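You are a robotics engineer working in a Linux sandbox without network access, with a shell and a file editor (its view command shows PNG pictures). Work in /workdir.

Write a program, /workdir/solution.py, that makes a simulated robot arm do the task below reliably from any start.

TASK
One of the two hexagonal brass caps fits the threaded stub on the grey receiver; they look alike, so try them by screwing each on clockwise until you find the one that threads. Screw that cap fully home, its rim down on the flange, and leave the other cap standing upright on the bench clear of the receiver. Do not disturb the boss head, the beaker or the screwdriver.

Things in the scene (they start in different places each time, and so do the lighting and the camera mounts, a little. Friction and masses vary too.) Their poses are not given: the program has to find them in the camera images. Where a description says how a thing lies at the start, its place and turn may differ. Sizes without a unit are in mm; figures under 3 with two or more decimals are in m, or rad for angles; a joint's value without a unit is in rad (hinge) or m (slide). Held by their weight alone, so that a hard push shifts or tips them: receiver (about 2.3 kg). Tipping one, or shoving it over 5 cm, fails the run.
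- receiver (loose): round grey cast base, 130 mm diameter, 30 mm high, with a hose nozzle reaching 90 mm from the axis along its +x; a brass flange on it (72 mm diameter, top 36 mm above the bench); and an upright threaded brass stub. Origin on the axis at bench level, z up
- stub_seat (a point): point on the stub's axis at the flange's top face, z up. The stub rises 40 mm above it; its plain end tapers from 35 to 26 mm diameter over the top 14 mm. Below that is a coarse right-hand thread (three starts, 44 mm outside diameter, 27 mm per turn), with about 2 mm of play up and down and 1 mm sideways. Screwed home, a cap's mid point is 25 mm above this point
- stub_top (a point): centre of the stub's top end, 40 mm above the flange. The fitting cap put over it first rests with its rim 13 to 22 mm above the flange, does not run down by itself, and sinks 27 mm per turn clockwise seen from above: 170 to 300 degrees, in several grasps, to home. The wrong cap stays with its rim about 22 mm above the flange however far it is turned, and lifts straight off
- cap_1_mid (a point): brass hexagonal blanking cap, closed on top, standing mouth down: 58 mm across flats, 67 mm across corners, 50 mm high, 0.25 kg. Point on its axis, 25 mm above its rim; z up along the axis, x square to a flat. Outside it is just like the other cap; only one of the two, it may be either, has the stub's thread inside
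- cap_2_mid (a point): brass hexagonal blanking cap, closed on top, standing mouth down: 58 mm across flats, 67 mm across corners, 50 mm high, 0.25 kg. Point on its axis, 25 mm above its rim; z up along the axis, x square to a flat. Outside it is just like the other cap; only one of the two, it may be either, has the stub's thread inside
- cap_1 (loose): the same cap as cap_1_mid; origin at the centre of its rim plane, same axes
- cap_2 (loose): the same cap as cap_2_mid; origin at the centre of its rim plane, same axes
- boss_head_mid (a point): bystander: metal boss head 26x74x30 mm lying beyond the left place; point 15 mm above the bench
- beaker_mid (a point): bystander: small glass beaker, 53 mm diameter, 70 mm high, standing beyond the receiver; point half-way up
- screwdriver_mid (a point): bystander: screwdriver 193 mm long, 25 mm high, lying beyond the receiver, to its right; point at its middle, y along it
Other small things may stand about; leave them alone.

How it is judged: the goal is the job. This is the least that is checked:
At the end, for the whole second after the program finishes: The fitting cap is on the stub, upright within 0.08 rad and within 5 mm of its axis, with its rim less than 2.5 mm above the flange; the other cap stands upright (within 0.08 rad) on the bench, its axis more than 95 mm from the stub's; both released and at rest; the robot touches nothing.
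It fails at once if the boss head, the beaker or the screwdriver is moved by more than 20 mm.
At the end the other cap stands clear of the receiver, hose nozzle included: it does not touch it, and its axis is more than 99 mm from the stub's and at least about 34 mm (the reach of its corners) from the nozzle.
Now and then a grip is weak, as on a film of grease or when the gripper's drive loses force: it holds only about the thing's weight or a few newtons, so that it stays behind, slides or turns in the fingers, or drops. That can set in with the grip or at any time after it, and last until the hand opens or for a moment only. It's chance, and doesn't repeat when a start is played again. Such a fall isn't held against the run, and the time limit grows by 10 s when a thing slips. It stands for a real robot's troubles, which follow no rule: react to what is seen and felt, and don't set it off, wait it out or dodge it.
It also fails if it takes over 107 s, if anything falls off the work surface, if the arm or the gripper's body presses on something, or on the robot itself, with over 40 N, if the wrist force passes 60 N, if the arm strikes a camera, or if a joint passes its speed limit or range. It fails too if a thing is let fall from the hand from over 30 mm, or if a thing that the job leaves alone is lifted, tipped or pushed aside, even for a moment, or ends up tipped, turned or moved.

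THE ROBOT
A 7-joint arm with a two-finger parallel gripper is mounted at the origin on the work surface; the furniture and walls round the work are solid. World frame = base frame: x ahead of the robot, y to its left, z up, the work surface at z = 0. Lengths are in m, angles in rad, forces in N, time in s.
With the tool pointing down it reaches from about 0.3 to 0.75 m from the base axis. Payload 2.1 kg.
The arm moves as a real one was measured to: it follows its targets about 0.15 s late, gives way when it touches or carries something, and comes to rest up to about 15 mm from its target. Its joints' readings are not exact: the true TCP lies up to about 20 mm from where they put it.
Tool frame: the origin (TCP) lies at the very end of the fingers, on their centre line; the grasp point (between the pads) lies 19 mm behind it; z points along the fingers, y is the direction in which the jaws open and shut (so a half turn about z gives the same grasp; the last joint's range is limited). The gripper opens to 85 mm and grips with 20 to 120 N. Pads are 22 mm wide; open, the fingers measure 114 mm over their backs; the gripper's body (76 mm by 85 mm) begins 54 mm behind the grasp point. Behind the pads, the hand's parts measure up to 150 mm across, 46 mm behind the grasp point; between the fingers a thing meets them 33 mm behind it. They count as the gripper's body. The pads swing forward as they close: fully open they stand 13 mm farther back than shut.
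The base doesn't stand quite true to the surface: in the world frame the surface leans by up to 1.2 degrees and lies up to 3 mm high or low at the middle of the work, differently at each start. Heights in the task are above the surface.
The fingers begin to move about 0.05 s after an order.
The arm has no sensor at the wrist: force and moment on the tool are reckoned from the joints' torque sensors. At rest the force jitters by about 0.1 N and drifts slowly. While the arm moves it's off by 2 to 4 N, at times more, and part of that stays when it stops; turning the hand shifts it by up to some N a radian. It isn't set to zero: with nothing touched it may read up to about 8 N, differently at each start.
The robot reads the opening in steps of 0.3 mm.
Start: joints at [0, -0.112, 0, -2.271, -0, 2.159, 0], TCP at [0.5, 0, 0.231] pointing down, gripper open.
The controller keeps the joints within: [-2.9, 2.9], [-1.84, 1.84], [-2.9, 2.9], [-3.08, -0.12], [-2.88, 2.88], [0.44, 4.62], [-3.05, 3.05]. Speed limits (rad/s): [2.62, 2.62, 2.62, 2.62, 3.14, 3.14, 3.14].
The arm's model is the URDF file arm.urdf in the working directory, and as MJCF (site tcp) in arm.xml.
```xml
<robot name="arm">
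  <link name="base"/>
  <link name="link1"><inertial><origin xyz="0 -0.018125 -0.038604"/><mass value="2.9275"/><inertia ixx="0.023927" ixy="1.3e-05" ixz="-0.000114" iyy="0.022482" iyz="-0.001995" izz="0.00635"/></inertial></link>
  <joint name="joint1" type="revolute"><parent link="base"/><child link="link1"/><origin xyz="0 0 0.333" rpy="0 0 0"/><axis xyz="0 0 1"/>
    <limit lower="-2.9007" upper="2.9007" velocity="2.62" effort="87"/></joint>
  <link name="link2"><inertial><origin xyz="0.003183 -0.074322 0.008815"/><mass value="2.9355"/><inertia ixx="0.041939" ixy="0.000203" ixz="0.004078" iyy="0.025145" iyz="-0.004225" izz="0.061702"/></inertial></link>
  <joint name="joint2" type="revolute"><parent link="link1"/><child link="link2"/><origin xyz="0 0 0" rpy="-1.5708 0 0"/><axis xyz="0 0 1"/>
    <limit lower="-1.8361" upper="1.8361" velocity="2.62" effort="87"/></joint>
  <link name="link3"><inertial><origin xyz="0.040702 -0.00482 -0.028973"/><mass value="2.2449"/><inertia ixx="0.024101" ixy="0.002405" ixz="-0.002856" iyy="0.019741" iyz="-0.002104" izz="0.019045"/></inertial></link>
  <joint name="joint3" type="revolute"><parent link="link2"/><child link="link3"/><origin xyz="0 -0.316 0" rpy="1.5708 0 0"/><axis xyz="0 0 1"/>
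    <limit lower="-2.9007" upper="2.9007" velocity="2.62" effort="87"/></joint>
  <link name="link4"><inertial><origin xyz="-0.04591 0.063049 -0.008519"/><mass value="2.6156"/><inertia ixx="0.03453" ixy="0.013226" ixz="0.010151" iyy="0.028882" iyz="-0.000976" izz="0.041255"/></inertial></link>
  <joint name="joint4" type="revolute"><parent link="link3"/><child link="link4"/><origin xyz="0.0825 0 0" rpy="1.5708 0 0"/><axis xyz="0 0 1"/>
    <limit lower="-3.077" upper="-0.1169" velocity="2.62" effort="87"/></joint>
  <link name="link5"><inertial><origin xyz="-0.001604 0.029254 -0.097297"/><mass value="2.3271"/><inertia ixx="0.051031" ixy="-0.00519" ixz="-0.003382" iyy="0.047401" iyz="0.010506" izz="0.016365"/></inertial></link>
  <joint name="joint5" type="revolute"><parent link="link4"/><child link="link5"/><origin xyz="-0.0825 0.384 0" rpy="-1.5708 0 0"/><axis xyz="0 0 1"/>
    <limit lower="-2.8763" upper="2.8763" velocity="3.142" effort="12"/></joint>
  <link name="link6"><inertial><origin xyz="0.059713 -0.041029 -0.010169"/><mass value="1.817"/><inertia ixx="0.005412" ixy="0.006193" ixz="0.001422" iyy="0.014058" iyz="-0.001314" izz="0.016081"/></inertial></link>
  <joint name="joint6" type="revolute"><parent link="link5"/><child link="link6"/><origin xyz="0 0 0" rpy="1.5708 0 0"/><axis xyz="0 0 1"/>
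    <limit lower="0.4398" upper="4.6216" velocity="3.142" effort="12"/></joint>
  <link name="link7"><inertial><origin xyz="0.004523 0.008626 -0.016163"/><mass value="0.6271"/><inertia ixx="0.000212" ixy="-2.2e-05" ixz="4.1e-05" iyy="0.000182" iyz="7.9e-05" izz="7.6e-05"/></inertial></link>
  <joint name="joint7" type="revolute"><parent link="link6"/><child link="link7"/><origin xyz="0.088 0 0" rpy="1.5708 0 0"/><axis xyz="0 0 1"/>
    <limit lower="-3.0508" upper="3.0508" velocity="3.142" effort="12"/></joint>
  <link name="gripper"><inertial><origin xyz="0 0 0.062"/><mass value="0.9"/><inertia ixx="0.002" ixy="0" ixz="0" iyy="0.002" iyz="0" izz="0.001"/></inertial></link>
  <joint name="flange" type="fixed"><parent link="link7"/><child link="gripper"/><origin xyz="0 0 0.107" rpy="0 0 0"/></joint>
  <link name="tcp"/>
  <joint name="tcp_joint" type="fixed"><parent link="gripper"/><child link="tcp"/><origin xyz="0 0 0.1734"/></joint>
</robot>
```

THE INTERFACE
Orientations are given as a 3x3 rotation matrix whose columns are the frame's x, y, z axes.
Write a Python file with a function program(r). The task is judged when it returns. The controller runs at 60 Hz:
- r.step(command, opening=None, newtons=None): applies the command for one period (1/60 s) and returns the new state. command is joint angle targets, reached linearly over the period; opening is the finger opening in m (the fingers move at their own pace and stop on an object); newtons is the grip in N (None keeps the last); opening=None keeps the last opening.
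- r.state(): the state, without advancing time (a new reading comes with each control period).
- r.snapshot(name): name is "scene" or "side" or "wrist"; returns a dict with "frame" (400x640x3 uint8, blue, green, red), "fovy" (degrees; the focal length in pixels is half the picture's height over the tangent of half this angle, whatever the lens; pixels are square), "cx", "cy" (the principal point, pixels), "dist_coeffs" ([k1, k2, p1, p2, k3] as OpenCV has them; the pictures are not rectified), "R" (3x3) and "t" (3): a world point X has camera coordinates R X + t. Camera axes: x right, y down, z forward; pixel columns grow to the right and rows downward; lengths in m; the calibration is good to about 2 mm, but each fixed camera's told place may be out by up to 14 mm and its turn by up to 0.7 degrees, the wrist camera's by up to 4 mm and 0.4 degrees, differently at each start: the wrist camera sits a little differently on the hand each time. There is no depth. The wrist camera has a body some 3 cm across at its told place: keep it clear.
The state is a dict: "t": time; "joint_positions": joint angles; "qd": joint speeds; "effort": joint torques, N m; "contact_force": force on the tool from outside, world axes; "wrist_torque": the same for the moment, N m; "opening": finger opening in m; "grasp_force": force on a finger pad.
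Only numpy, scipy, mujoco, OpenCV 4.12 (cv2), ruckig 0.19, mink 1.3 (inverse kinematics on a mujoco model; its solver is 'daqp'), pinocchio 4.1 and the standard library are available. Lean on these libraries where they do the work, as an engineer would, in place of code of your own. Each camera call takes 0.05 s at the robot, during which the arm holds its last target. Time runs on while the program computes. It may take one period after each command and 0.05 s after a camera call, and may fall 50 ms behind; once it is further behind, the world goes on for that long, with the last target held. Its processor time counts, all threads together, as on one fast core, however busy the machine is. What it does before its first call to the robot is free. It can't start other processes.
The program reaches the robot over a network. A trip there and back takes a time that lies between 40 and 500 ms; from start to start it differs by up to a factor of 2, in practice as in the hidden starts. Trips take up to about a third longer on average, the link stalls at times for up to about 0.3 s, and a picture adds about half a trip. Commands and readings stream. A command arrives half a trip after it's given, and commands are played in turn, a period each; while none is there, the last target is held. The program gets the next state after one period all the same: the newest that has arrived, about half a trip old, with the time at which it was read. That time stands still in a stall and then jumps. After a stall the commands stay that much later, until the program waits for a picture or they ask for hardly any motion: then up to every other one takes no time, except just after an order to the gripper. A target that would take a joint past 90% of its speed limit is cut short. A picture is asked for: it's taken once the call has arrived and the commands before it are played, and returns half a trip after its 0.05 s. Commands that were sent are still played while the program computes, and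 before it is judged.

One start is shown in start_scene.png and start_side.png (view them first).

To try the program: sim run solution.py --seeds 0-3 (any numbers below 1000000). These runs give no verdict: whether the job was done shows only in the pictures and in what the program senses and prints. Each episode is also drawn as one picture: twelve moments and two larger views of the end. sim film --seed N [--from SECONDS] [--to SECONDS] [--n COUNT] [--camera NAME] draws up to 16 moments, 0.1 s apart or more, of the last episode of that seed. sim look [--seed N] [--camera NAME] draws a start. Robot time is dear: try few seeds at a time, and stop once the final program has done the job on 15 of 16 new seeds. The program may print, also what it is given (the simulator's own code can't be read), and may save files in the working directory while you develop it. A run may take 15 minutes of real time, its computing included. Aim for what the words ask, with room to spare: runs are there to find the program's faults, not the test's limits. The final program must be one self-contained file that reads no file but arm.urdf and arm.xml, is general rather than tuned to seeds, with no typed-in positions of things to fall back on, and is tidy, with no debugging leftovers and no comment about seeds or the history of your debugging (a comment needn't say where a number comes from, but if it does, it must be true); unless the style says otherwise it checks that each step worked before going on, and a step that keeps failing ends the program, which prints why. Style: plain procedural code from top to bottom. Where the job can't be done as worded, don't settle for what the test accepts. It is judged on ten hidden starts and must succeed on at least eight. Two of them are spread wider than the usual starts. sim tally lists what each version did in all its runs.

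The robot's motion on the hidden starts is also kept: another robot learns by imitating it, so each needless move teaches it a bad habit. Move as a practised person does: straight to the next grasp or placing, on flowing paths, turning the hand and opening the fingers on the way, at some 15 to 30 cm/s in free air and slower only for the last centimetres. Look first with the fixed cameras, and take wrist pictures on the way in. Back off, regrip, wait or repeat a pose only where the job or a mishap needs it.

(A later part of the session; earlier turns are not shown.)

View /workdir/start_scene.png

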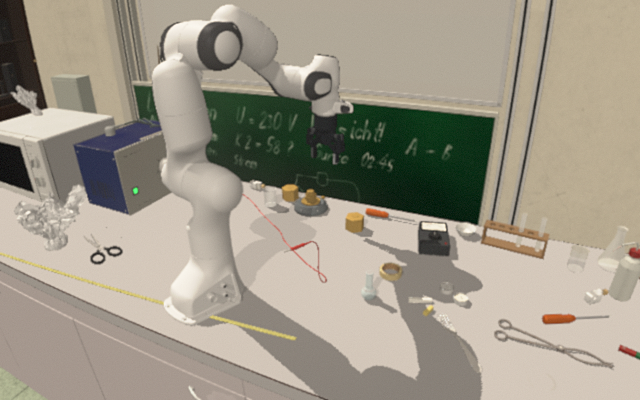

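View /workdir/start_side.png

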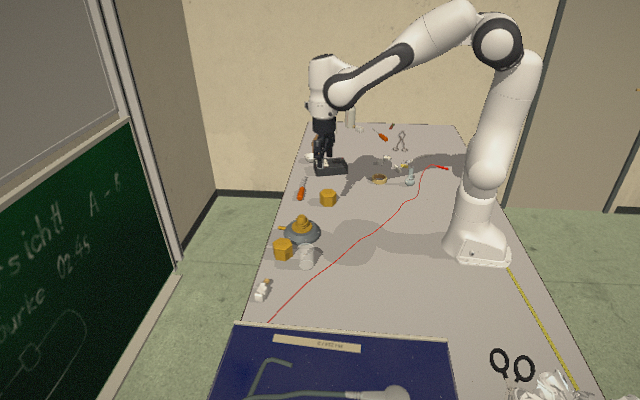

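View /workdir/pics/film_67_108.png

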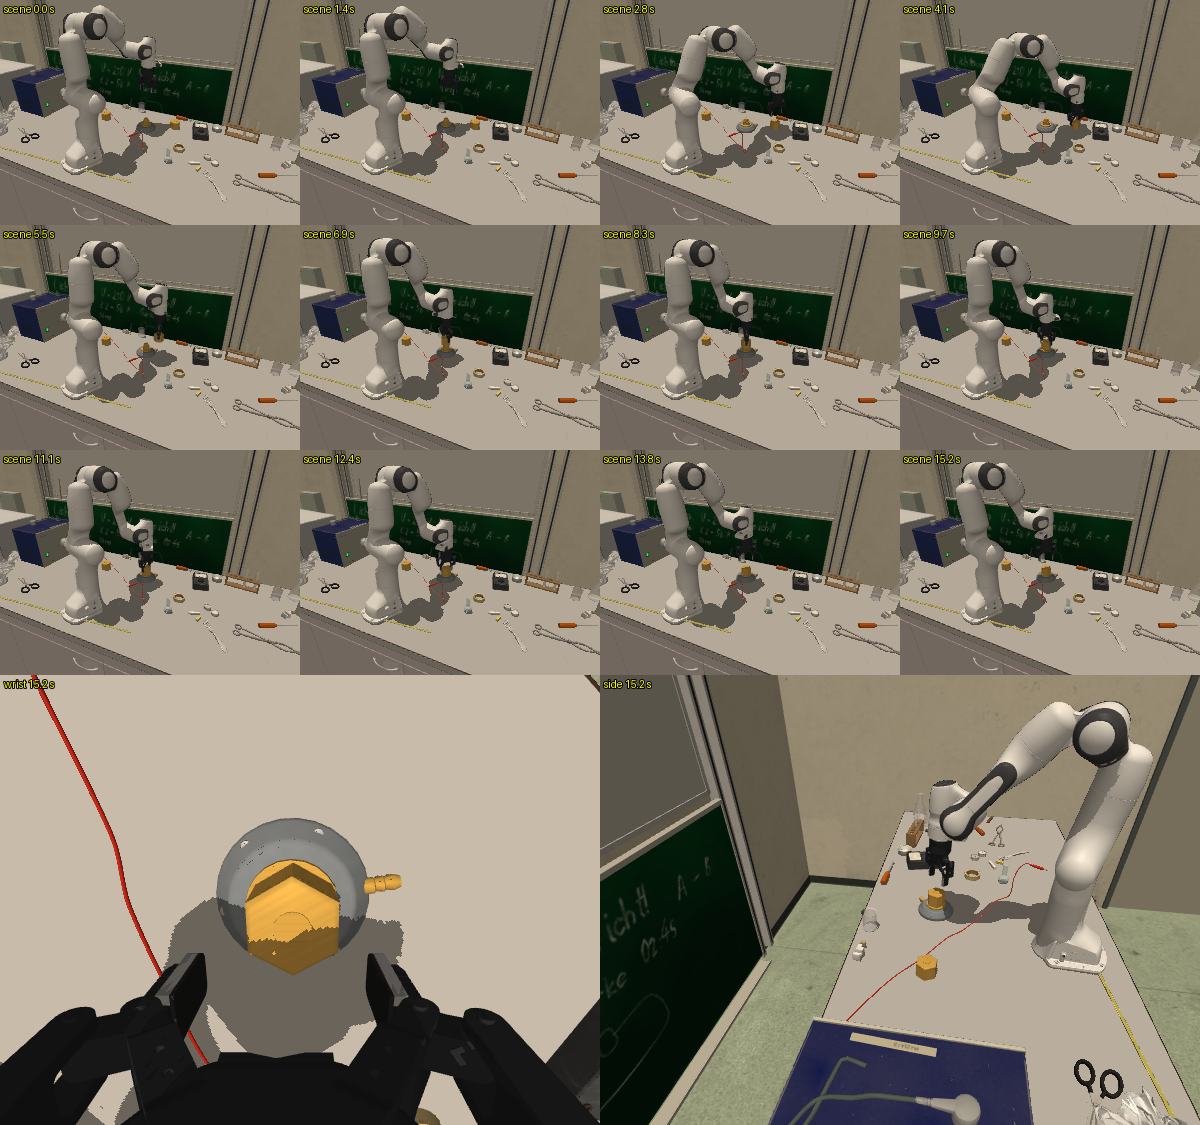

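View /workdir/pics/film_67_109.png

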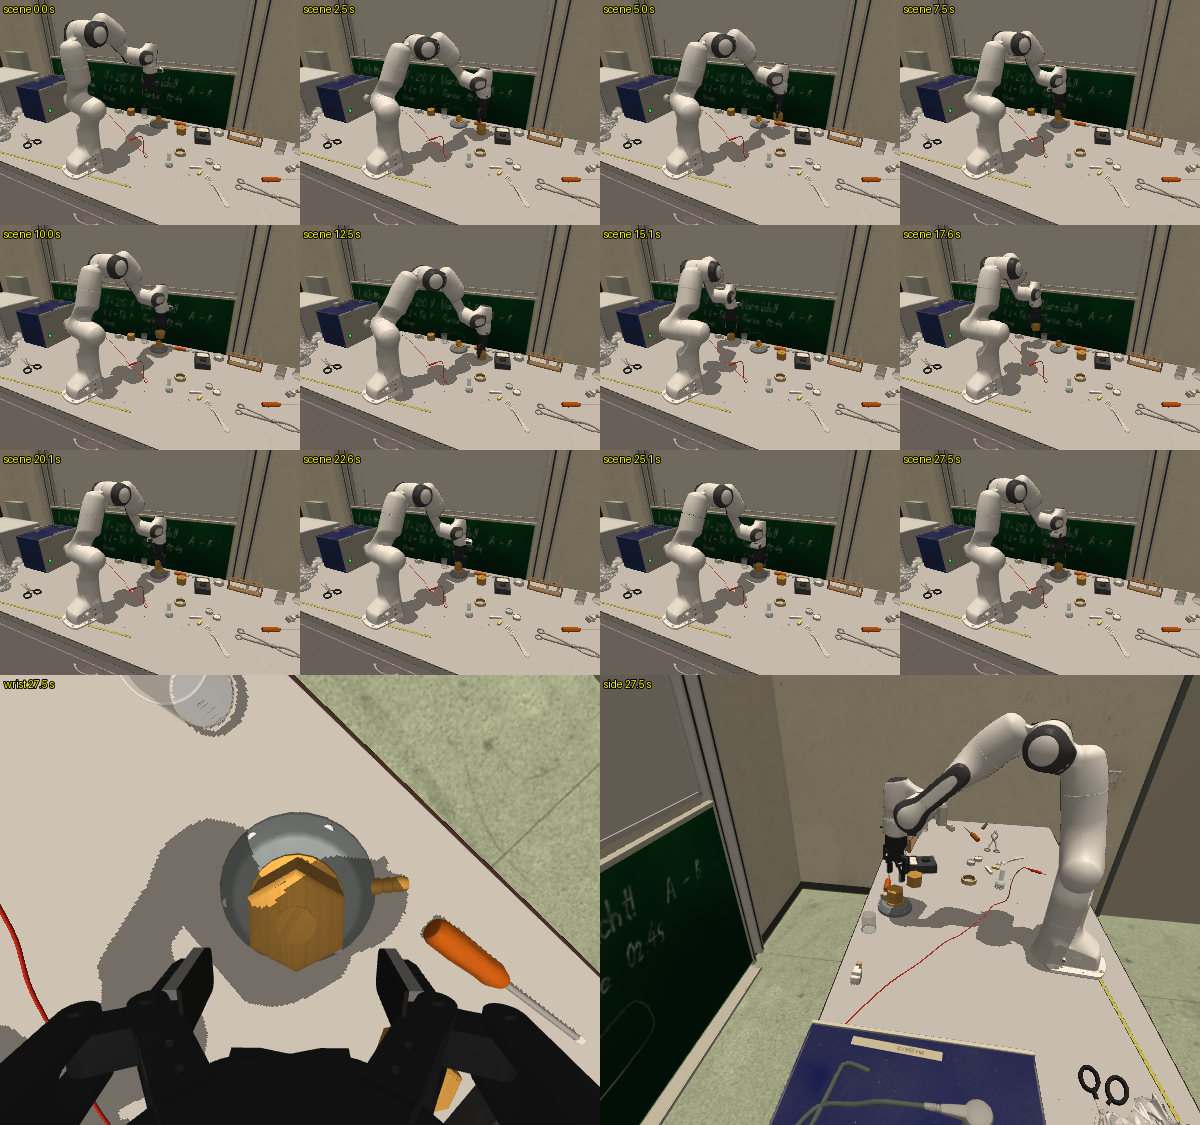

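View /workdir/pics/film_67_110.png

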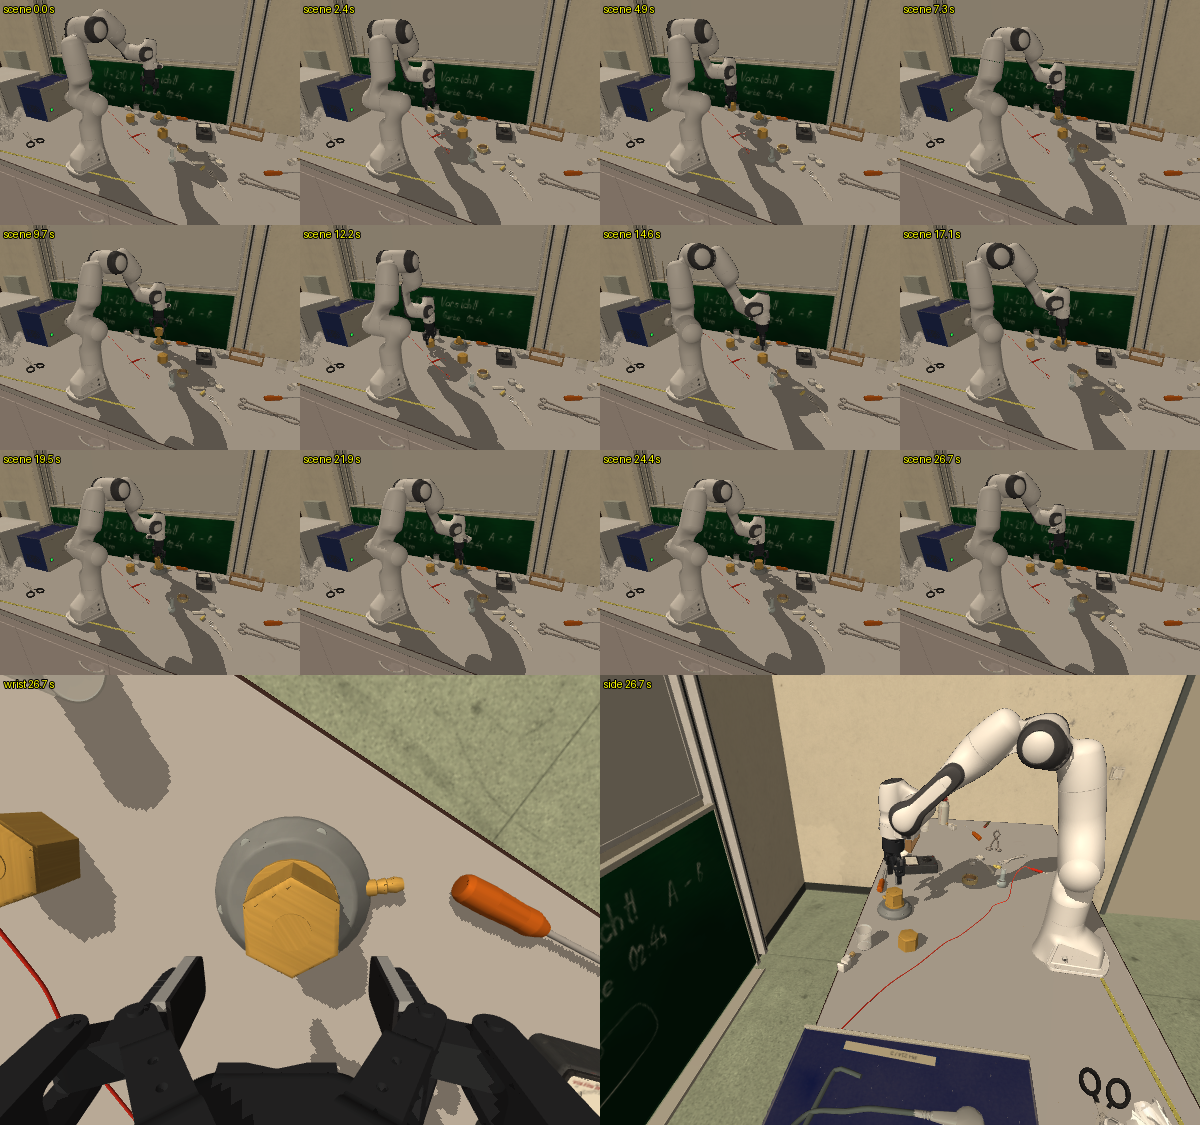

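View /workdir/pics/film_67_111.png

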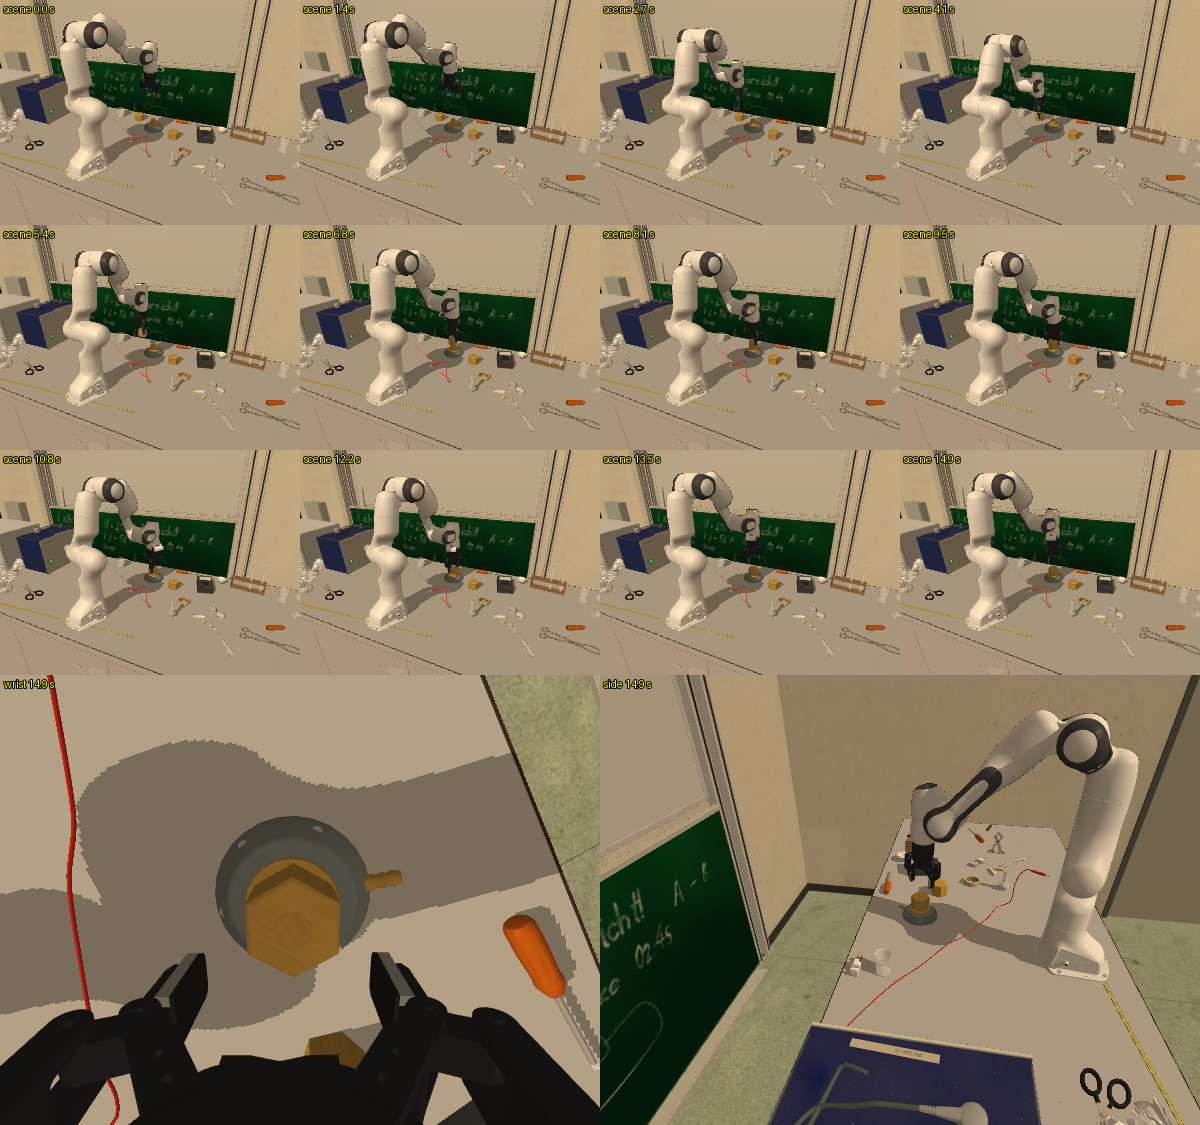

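```bash
cd /workdir && sim run solution.py --seeds 112-115; sim tally
```

```text
seed 112: ran (27.44 s, 0.07 s of it while the program computed)
  peaks (forces smoothed over 0.04 s; joint_speed as a share of its limit): {'wrist_N': 14.03, 'joint_speed': 0.73}
  printed:
    This cap does not thread: putting it back.
    The fitting cap is home: its rim is seen -0.4 mm above the flange.
seed 113: ran (29.13 s, 0.18 s of it while the program computed)
  peaks (forces smoothed over 0.04 s; joint_speed as a share of its limit): {'wrist_N': 13.27, 'joint_speed': 0.72}
  printed:
    This cap does not thread: putting it back.
    The fitting cap is home: its rim is seen -0.1 mm above the flange.
seed 114: ran (26.28 s, 0.1 s of it while the program computed)
  peaks (forces smoothed over 0.04 s; joint_speed as a share of its limit): {'wrist_N': 14.0, 'joint_speed': 0.73}
  printed:
    This cap does not thread: putting it back.
    The fitting cap is home: its rim is seen 0.1 mm above the flange.
seed 115: ran (31.38 s, 0.22 s of it while the program computed)
  peaks (forces smoothed over 0.04 s; joint_speed as a share of its limit): {'wrist_N': 13.78, 'joint_speed': 0.69}
  printed:
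    This cap does not thread: putting it back.
    The fitting cap is home: its rim is seen -0.7 mm above the flange.
seed 112 drawn, picture: /workdir/pics/film_71_112.png
seed 113 drawn, picture: /workdir/pics/film_71_113.png
seed 114 drawn, picture: /workdir/pics/film_71_114.png
seed 115 drawn, picture: /workdir/pics/film_71_115.png
4 run
version 1, dev/probe0.py: 4 runs, on seeds 0-3; peak wrist force 0 N, highest fall 0 mm, largest shift of a thing to be left alone 0 mm
version 2, dev/probe1.py: 2 runs, on seeds 4-5; peak wrist force 2 N, highest fall 0 mm, largest shift of a thing to be left alone 0 mm
version 3, dev/probe0.py: 20 runs, on seeds 6-25; peak wrist force 0 N, highest fall 0 mm, largest shift of a thing to be left alone 0 mm
version 4, dev/_run.py: 2 runs, on seeds 0-1; peak wrist force 17 N, highest fall 0 mm, largest shift of a thing to be left alone 0 mm
version 5, dev/_run.py: 4 runs, on seeds 2-5; peak wrist force 15 N, highest fall 0 mm, largest shift of a thing to be left alone 0 mm
version 6, dev/_run.py: 8 runs, on seeds 6-13; peak wrist force 14 N, highest fall 54 mm, largest shift of a thing to be left alone 40 mm
version 7, dev/_run.py: 4 runs, on seeds 8-11; peak wrist force 56 N, highest fall 72 mm, largest shift of a thing to be left alone 2 mm
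version 8, dev/_run.py: 4 runs, on seeds 9-12; peak wrist force 23 N, highest fall 48 mm, largest shift of a thing to be left alone 0 mm
version 9, dev/_run.py: 3 runs, on seeds 2-4; peak wrist force 21 N, highest fall 64 mm, largest shift of a thing to be left alone 11 mm
version 10, dev/_run.py: 2 runs, on seeds 3-4; peak wrist force 13 N, highest fall 38 mm, largest shift of a thing to be left alone 17 mm
version 11, dev/_run.py: 2 runs, on seeds 3-4; peak wrist force 23 N, highest fall 791 mm, largest shift of a thing to be left alone 1216 mm
version 12, solution.py as it stands: 16 runs, on seeds 100-115; peak wrist force 17 N, highest fall 0 mm, largest shift of a thing to be left alone 0 mm
```

```bash
cd /workdir && ls -t pics | head -24; python - <<'E'
import cv2,numpy as np
ims=[cv2.imread(f'/workdir/pics/film_71_{s}.png')[675:] for s in range(112,116)]
cv2.imwrite('/workdir/data/m.png',np.vstack(ims))
E
```

View /workdir/data/m.png

```text
film_71_115.png
film_71_114.png
film_71_113.png
film_71_112.png
film_67_111.png
film_67_110.png
film_67_109.png
film_67_108.png
film_63_107.png
film_63_106.png
film_63_105.png
film_63_104.png
film_59_103.png
film_59_102.png
film_59_101.png
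film_59_100.png
film_55_4.png
film_55_3.png
film_53_4.png
film_53_3.png
film_51_4.png
film_51_3.png
film_51_2.png
part_0_11.png
```

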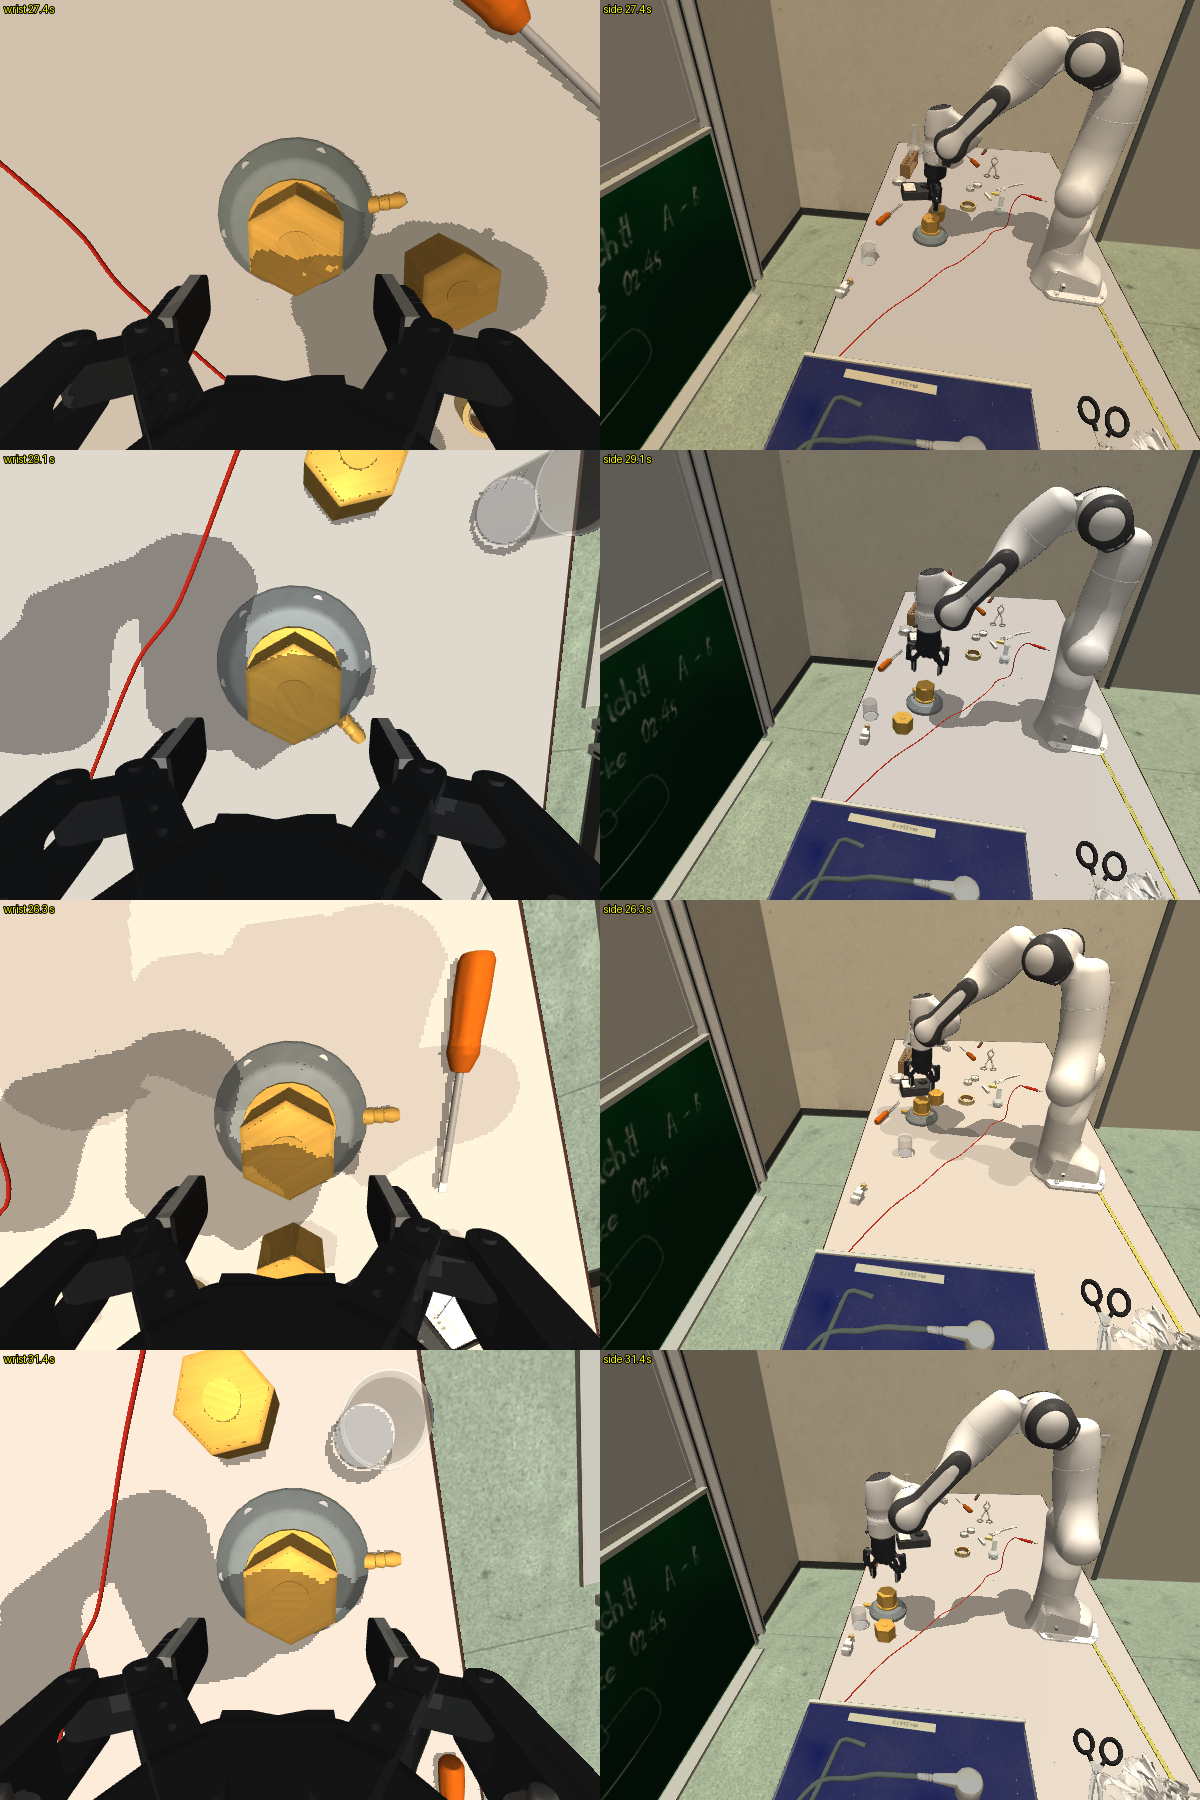

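View /workdir/pics/film_55_3.png

View /workdir/pics/film_55_4.png

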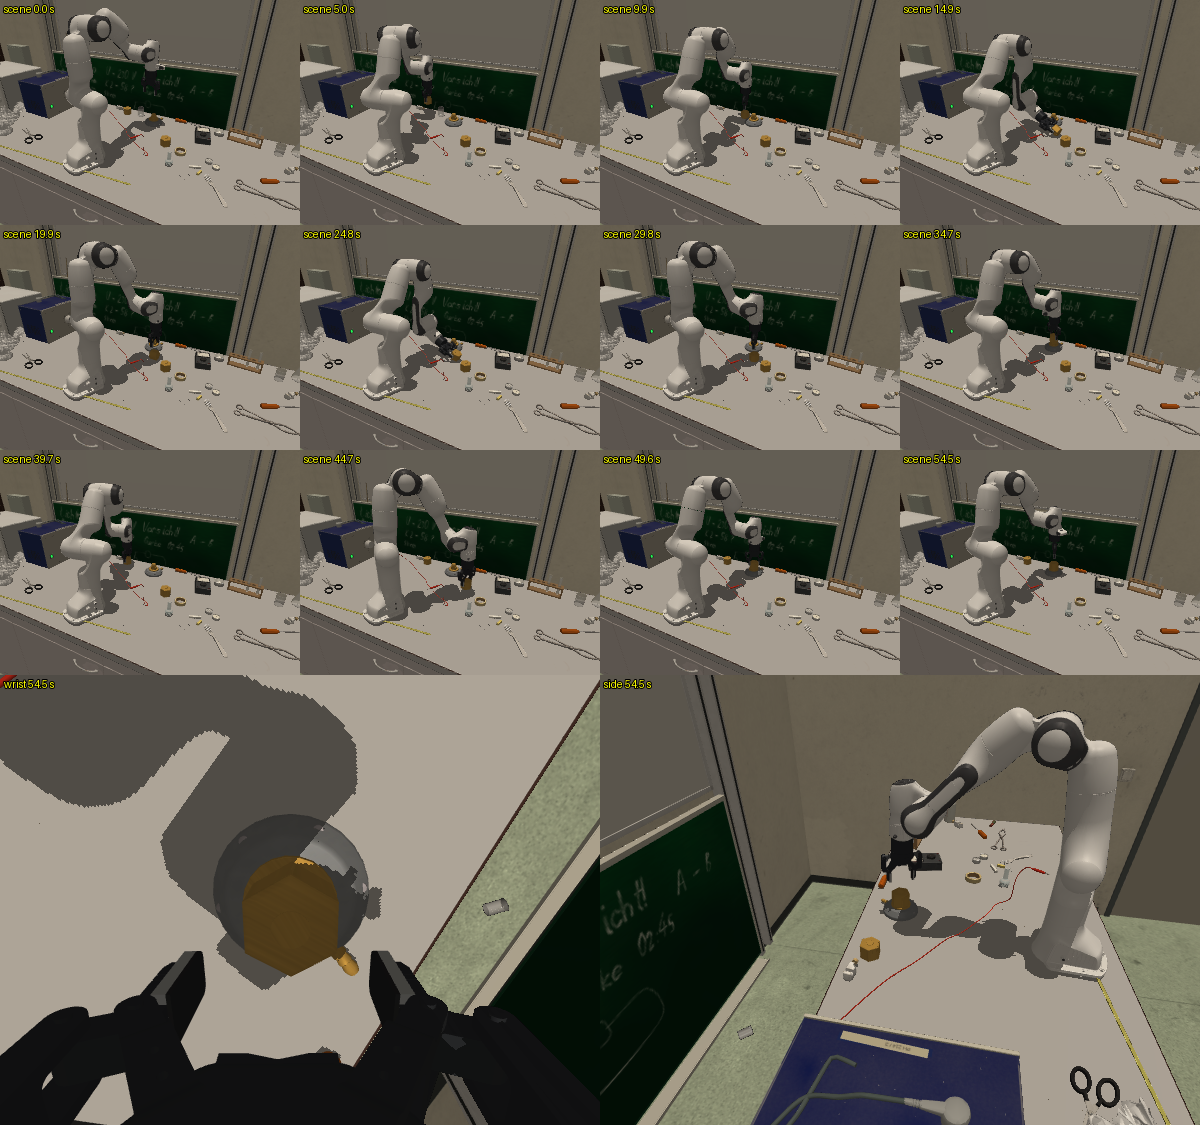

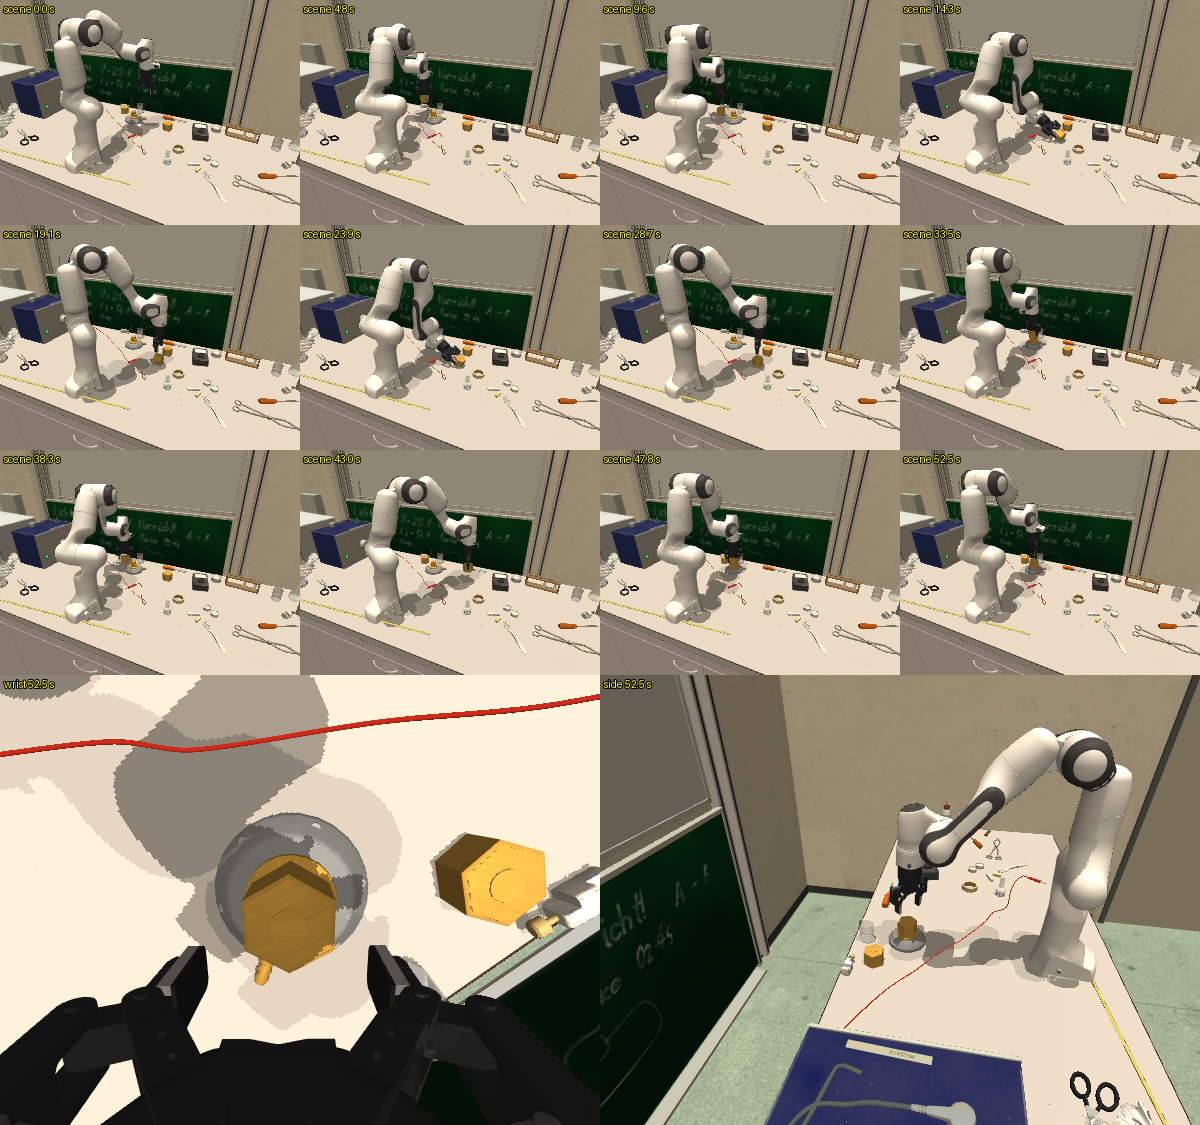

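```bash
cd /workdir && sim film --seed 3 --from 5.4 --to 7.0 --n 16 --camera side
```

```text
picture: /workdir/pics/part_1_3.png
```

View /workdir/pics/part_1_3.png

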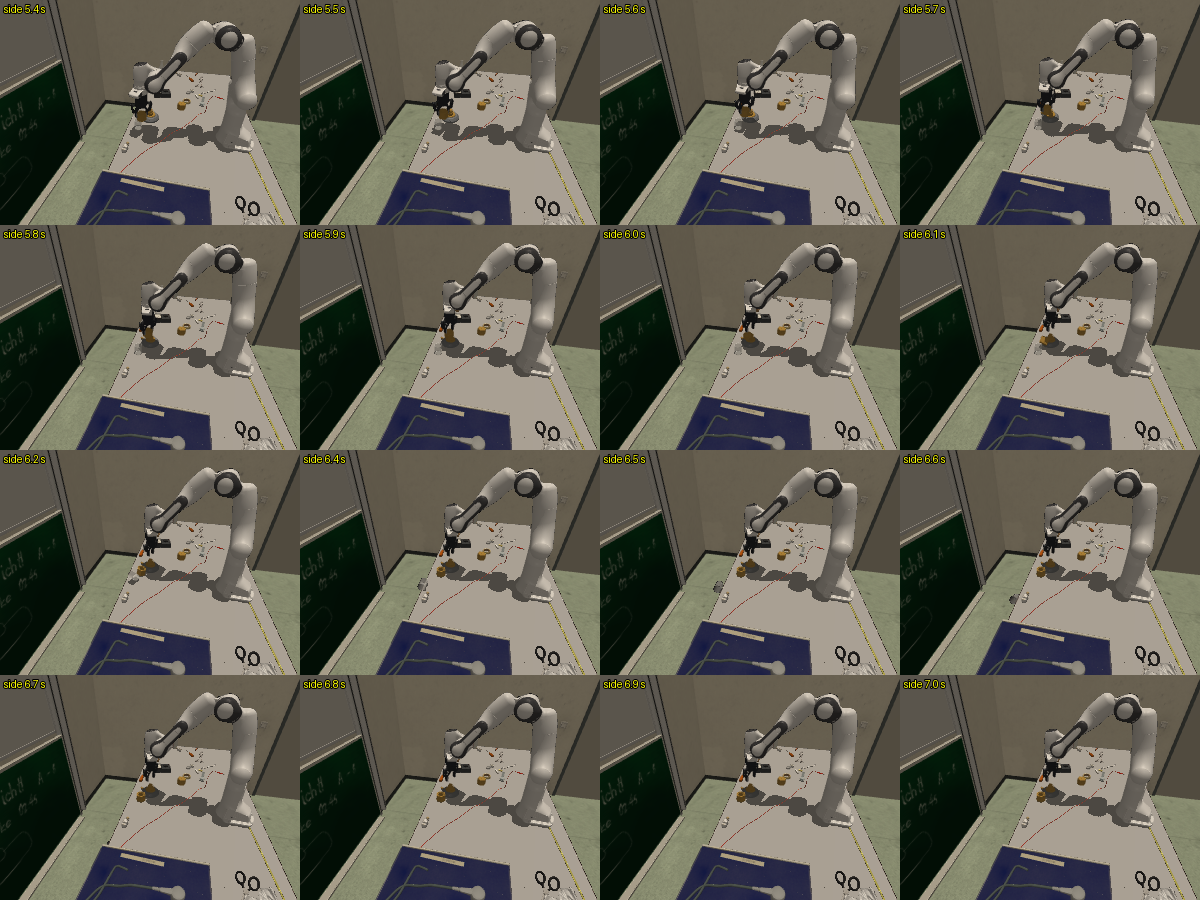

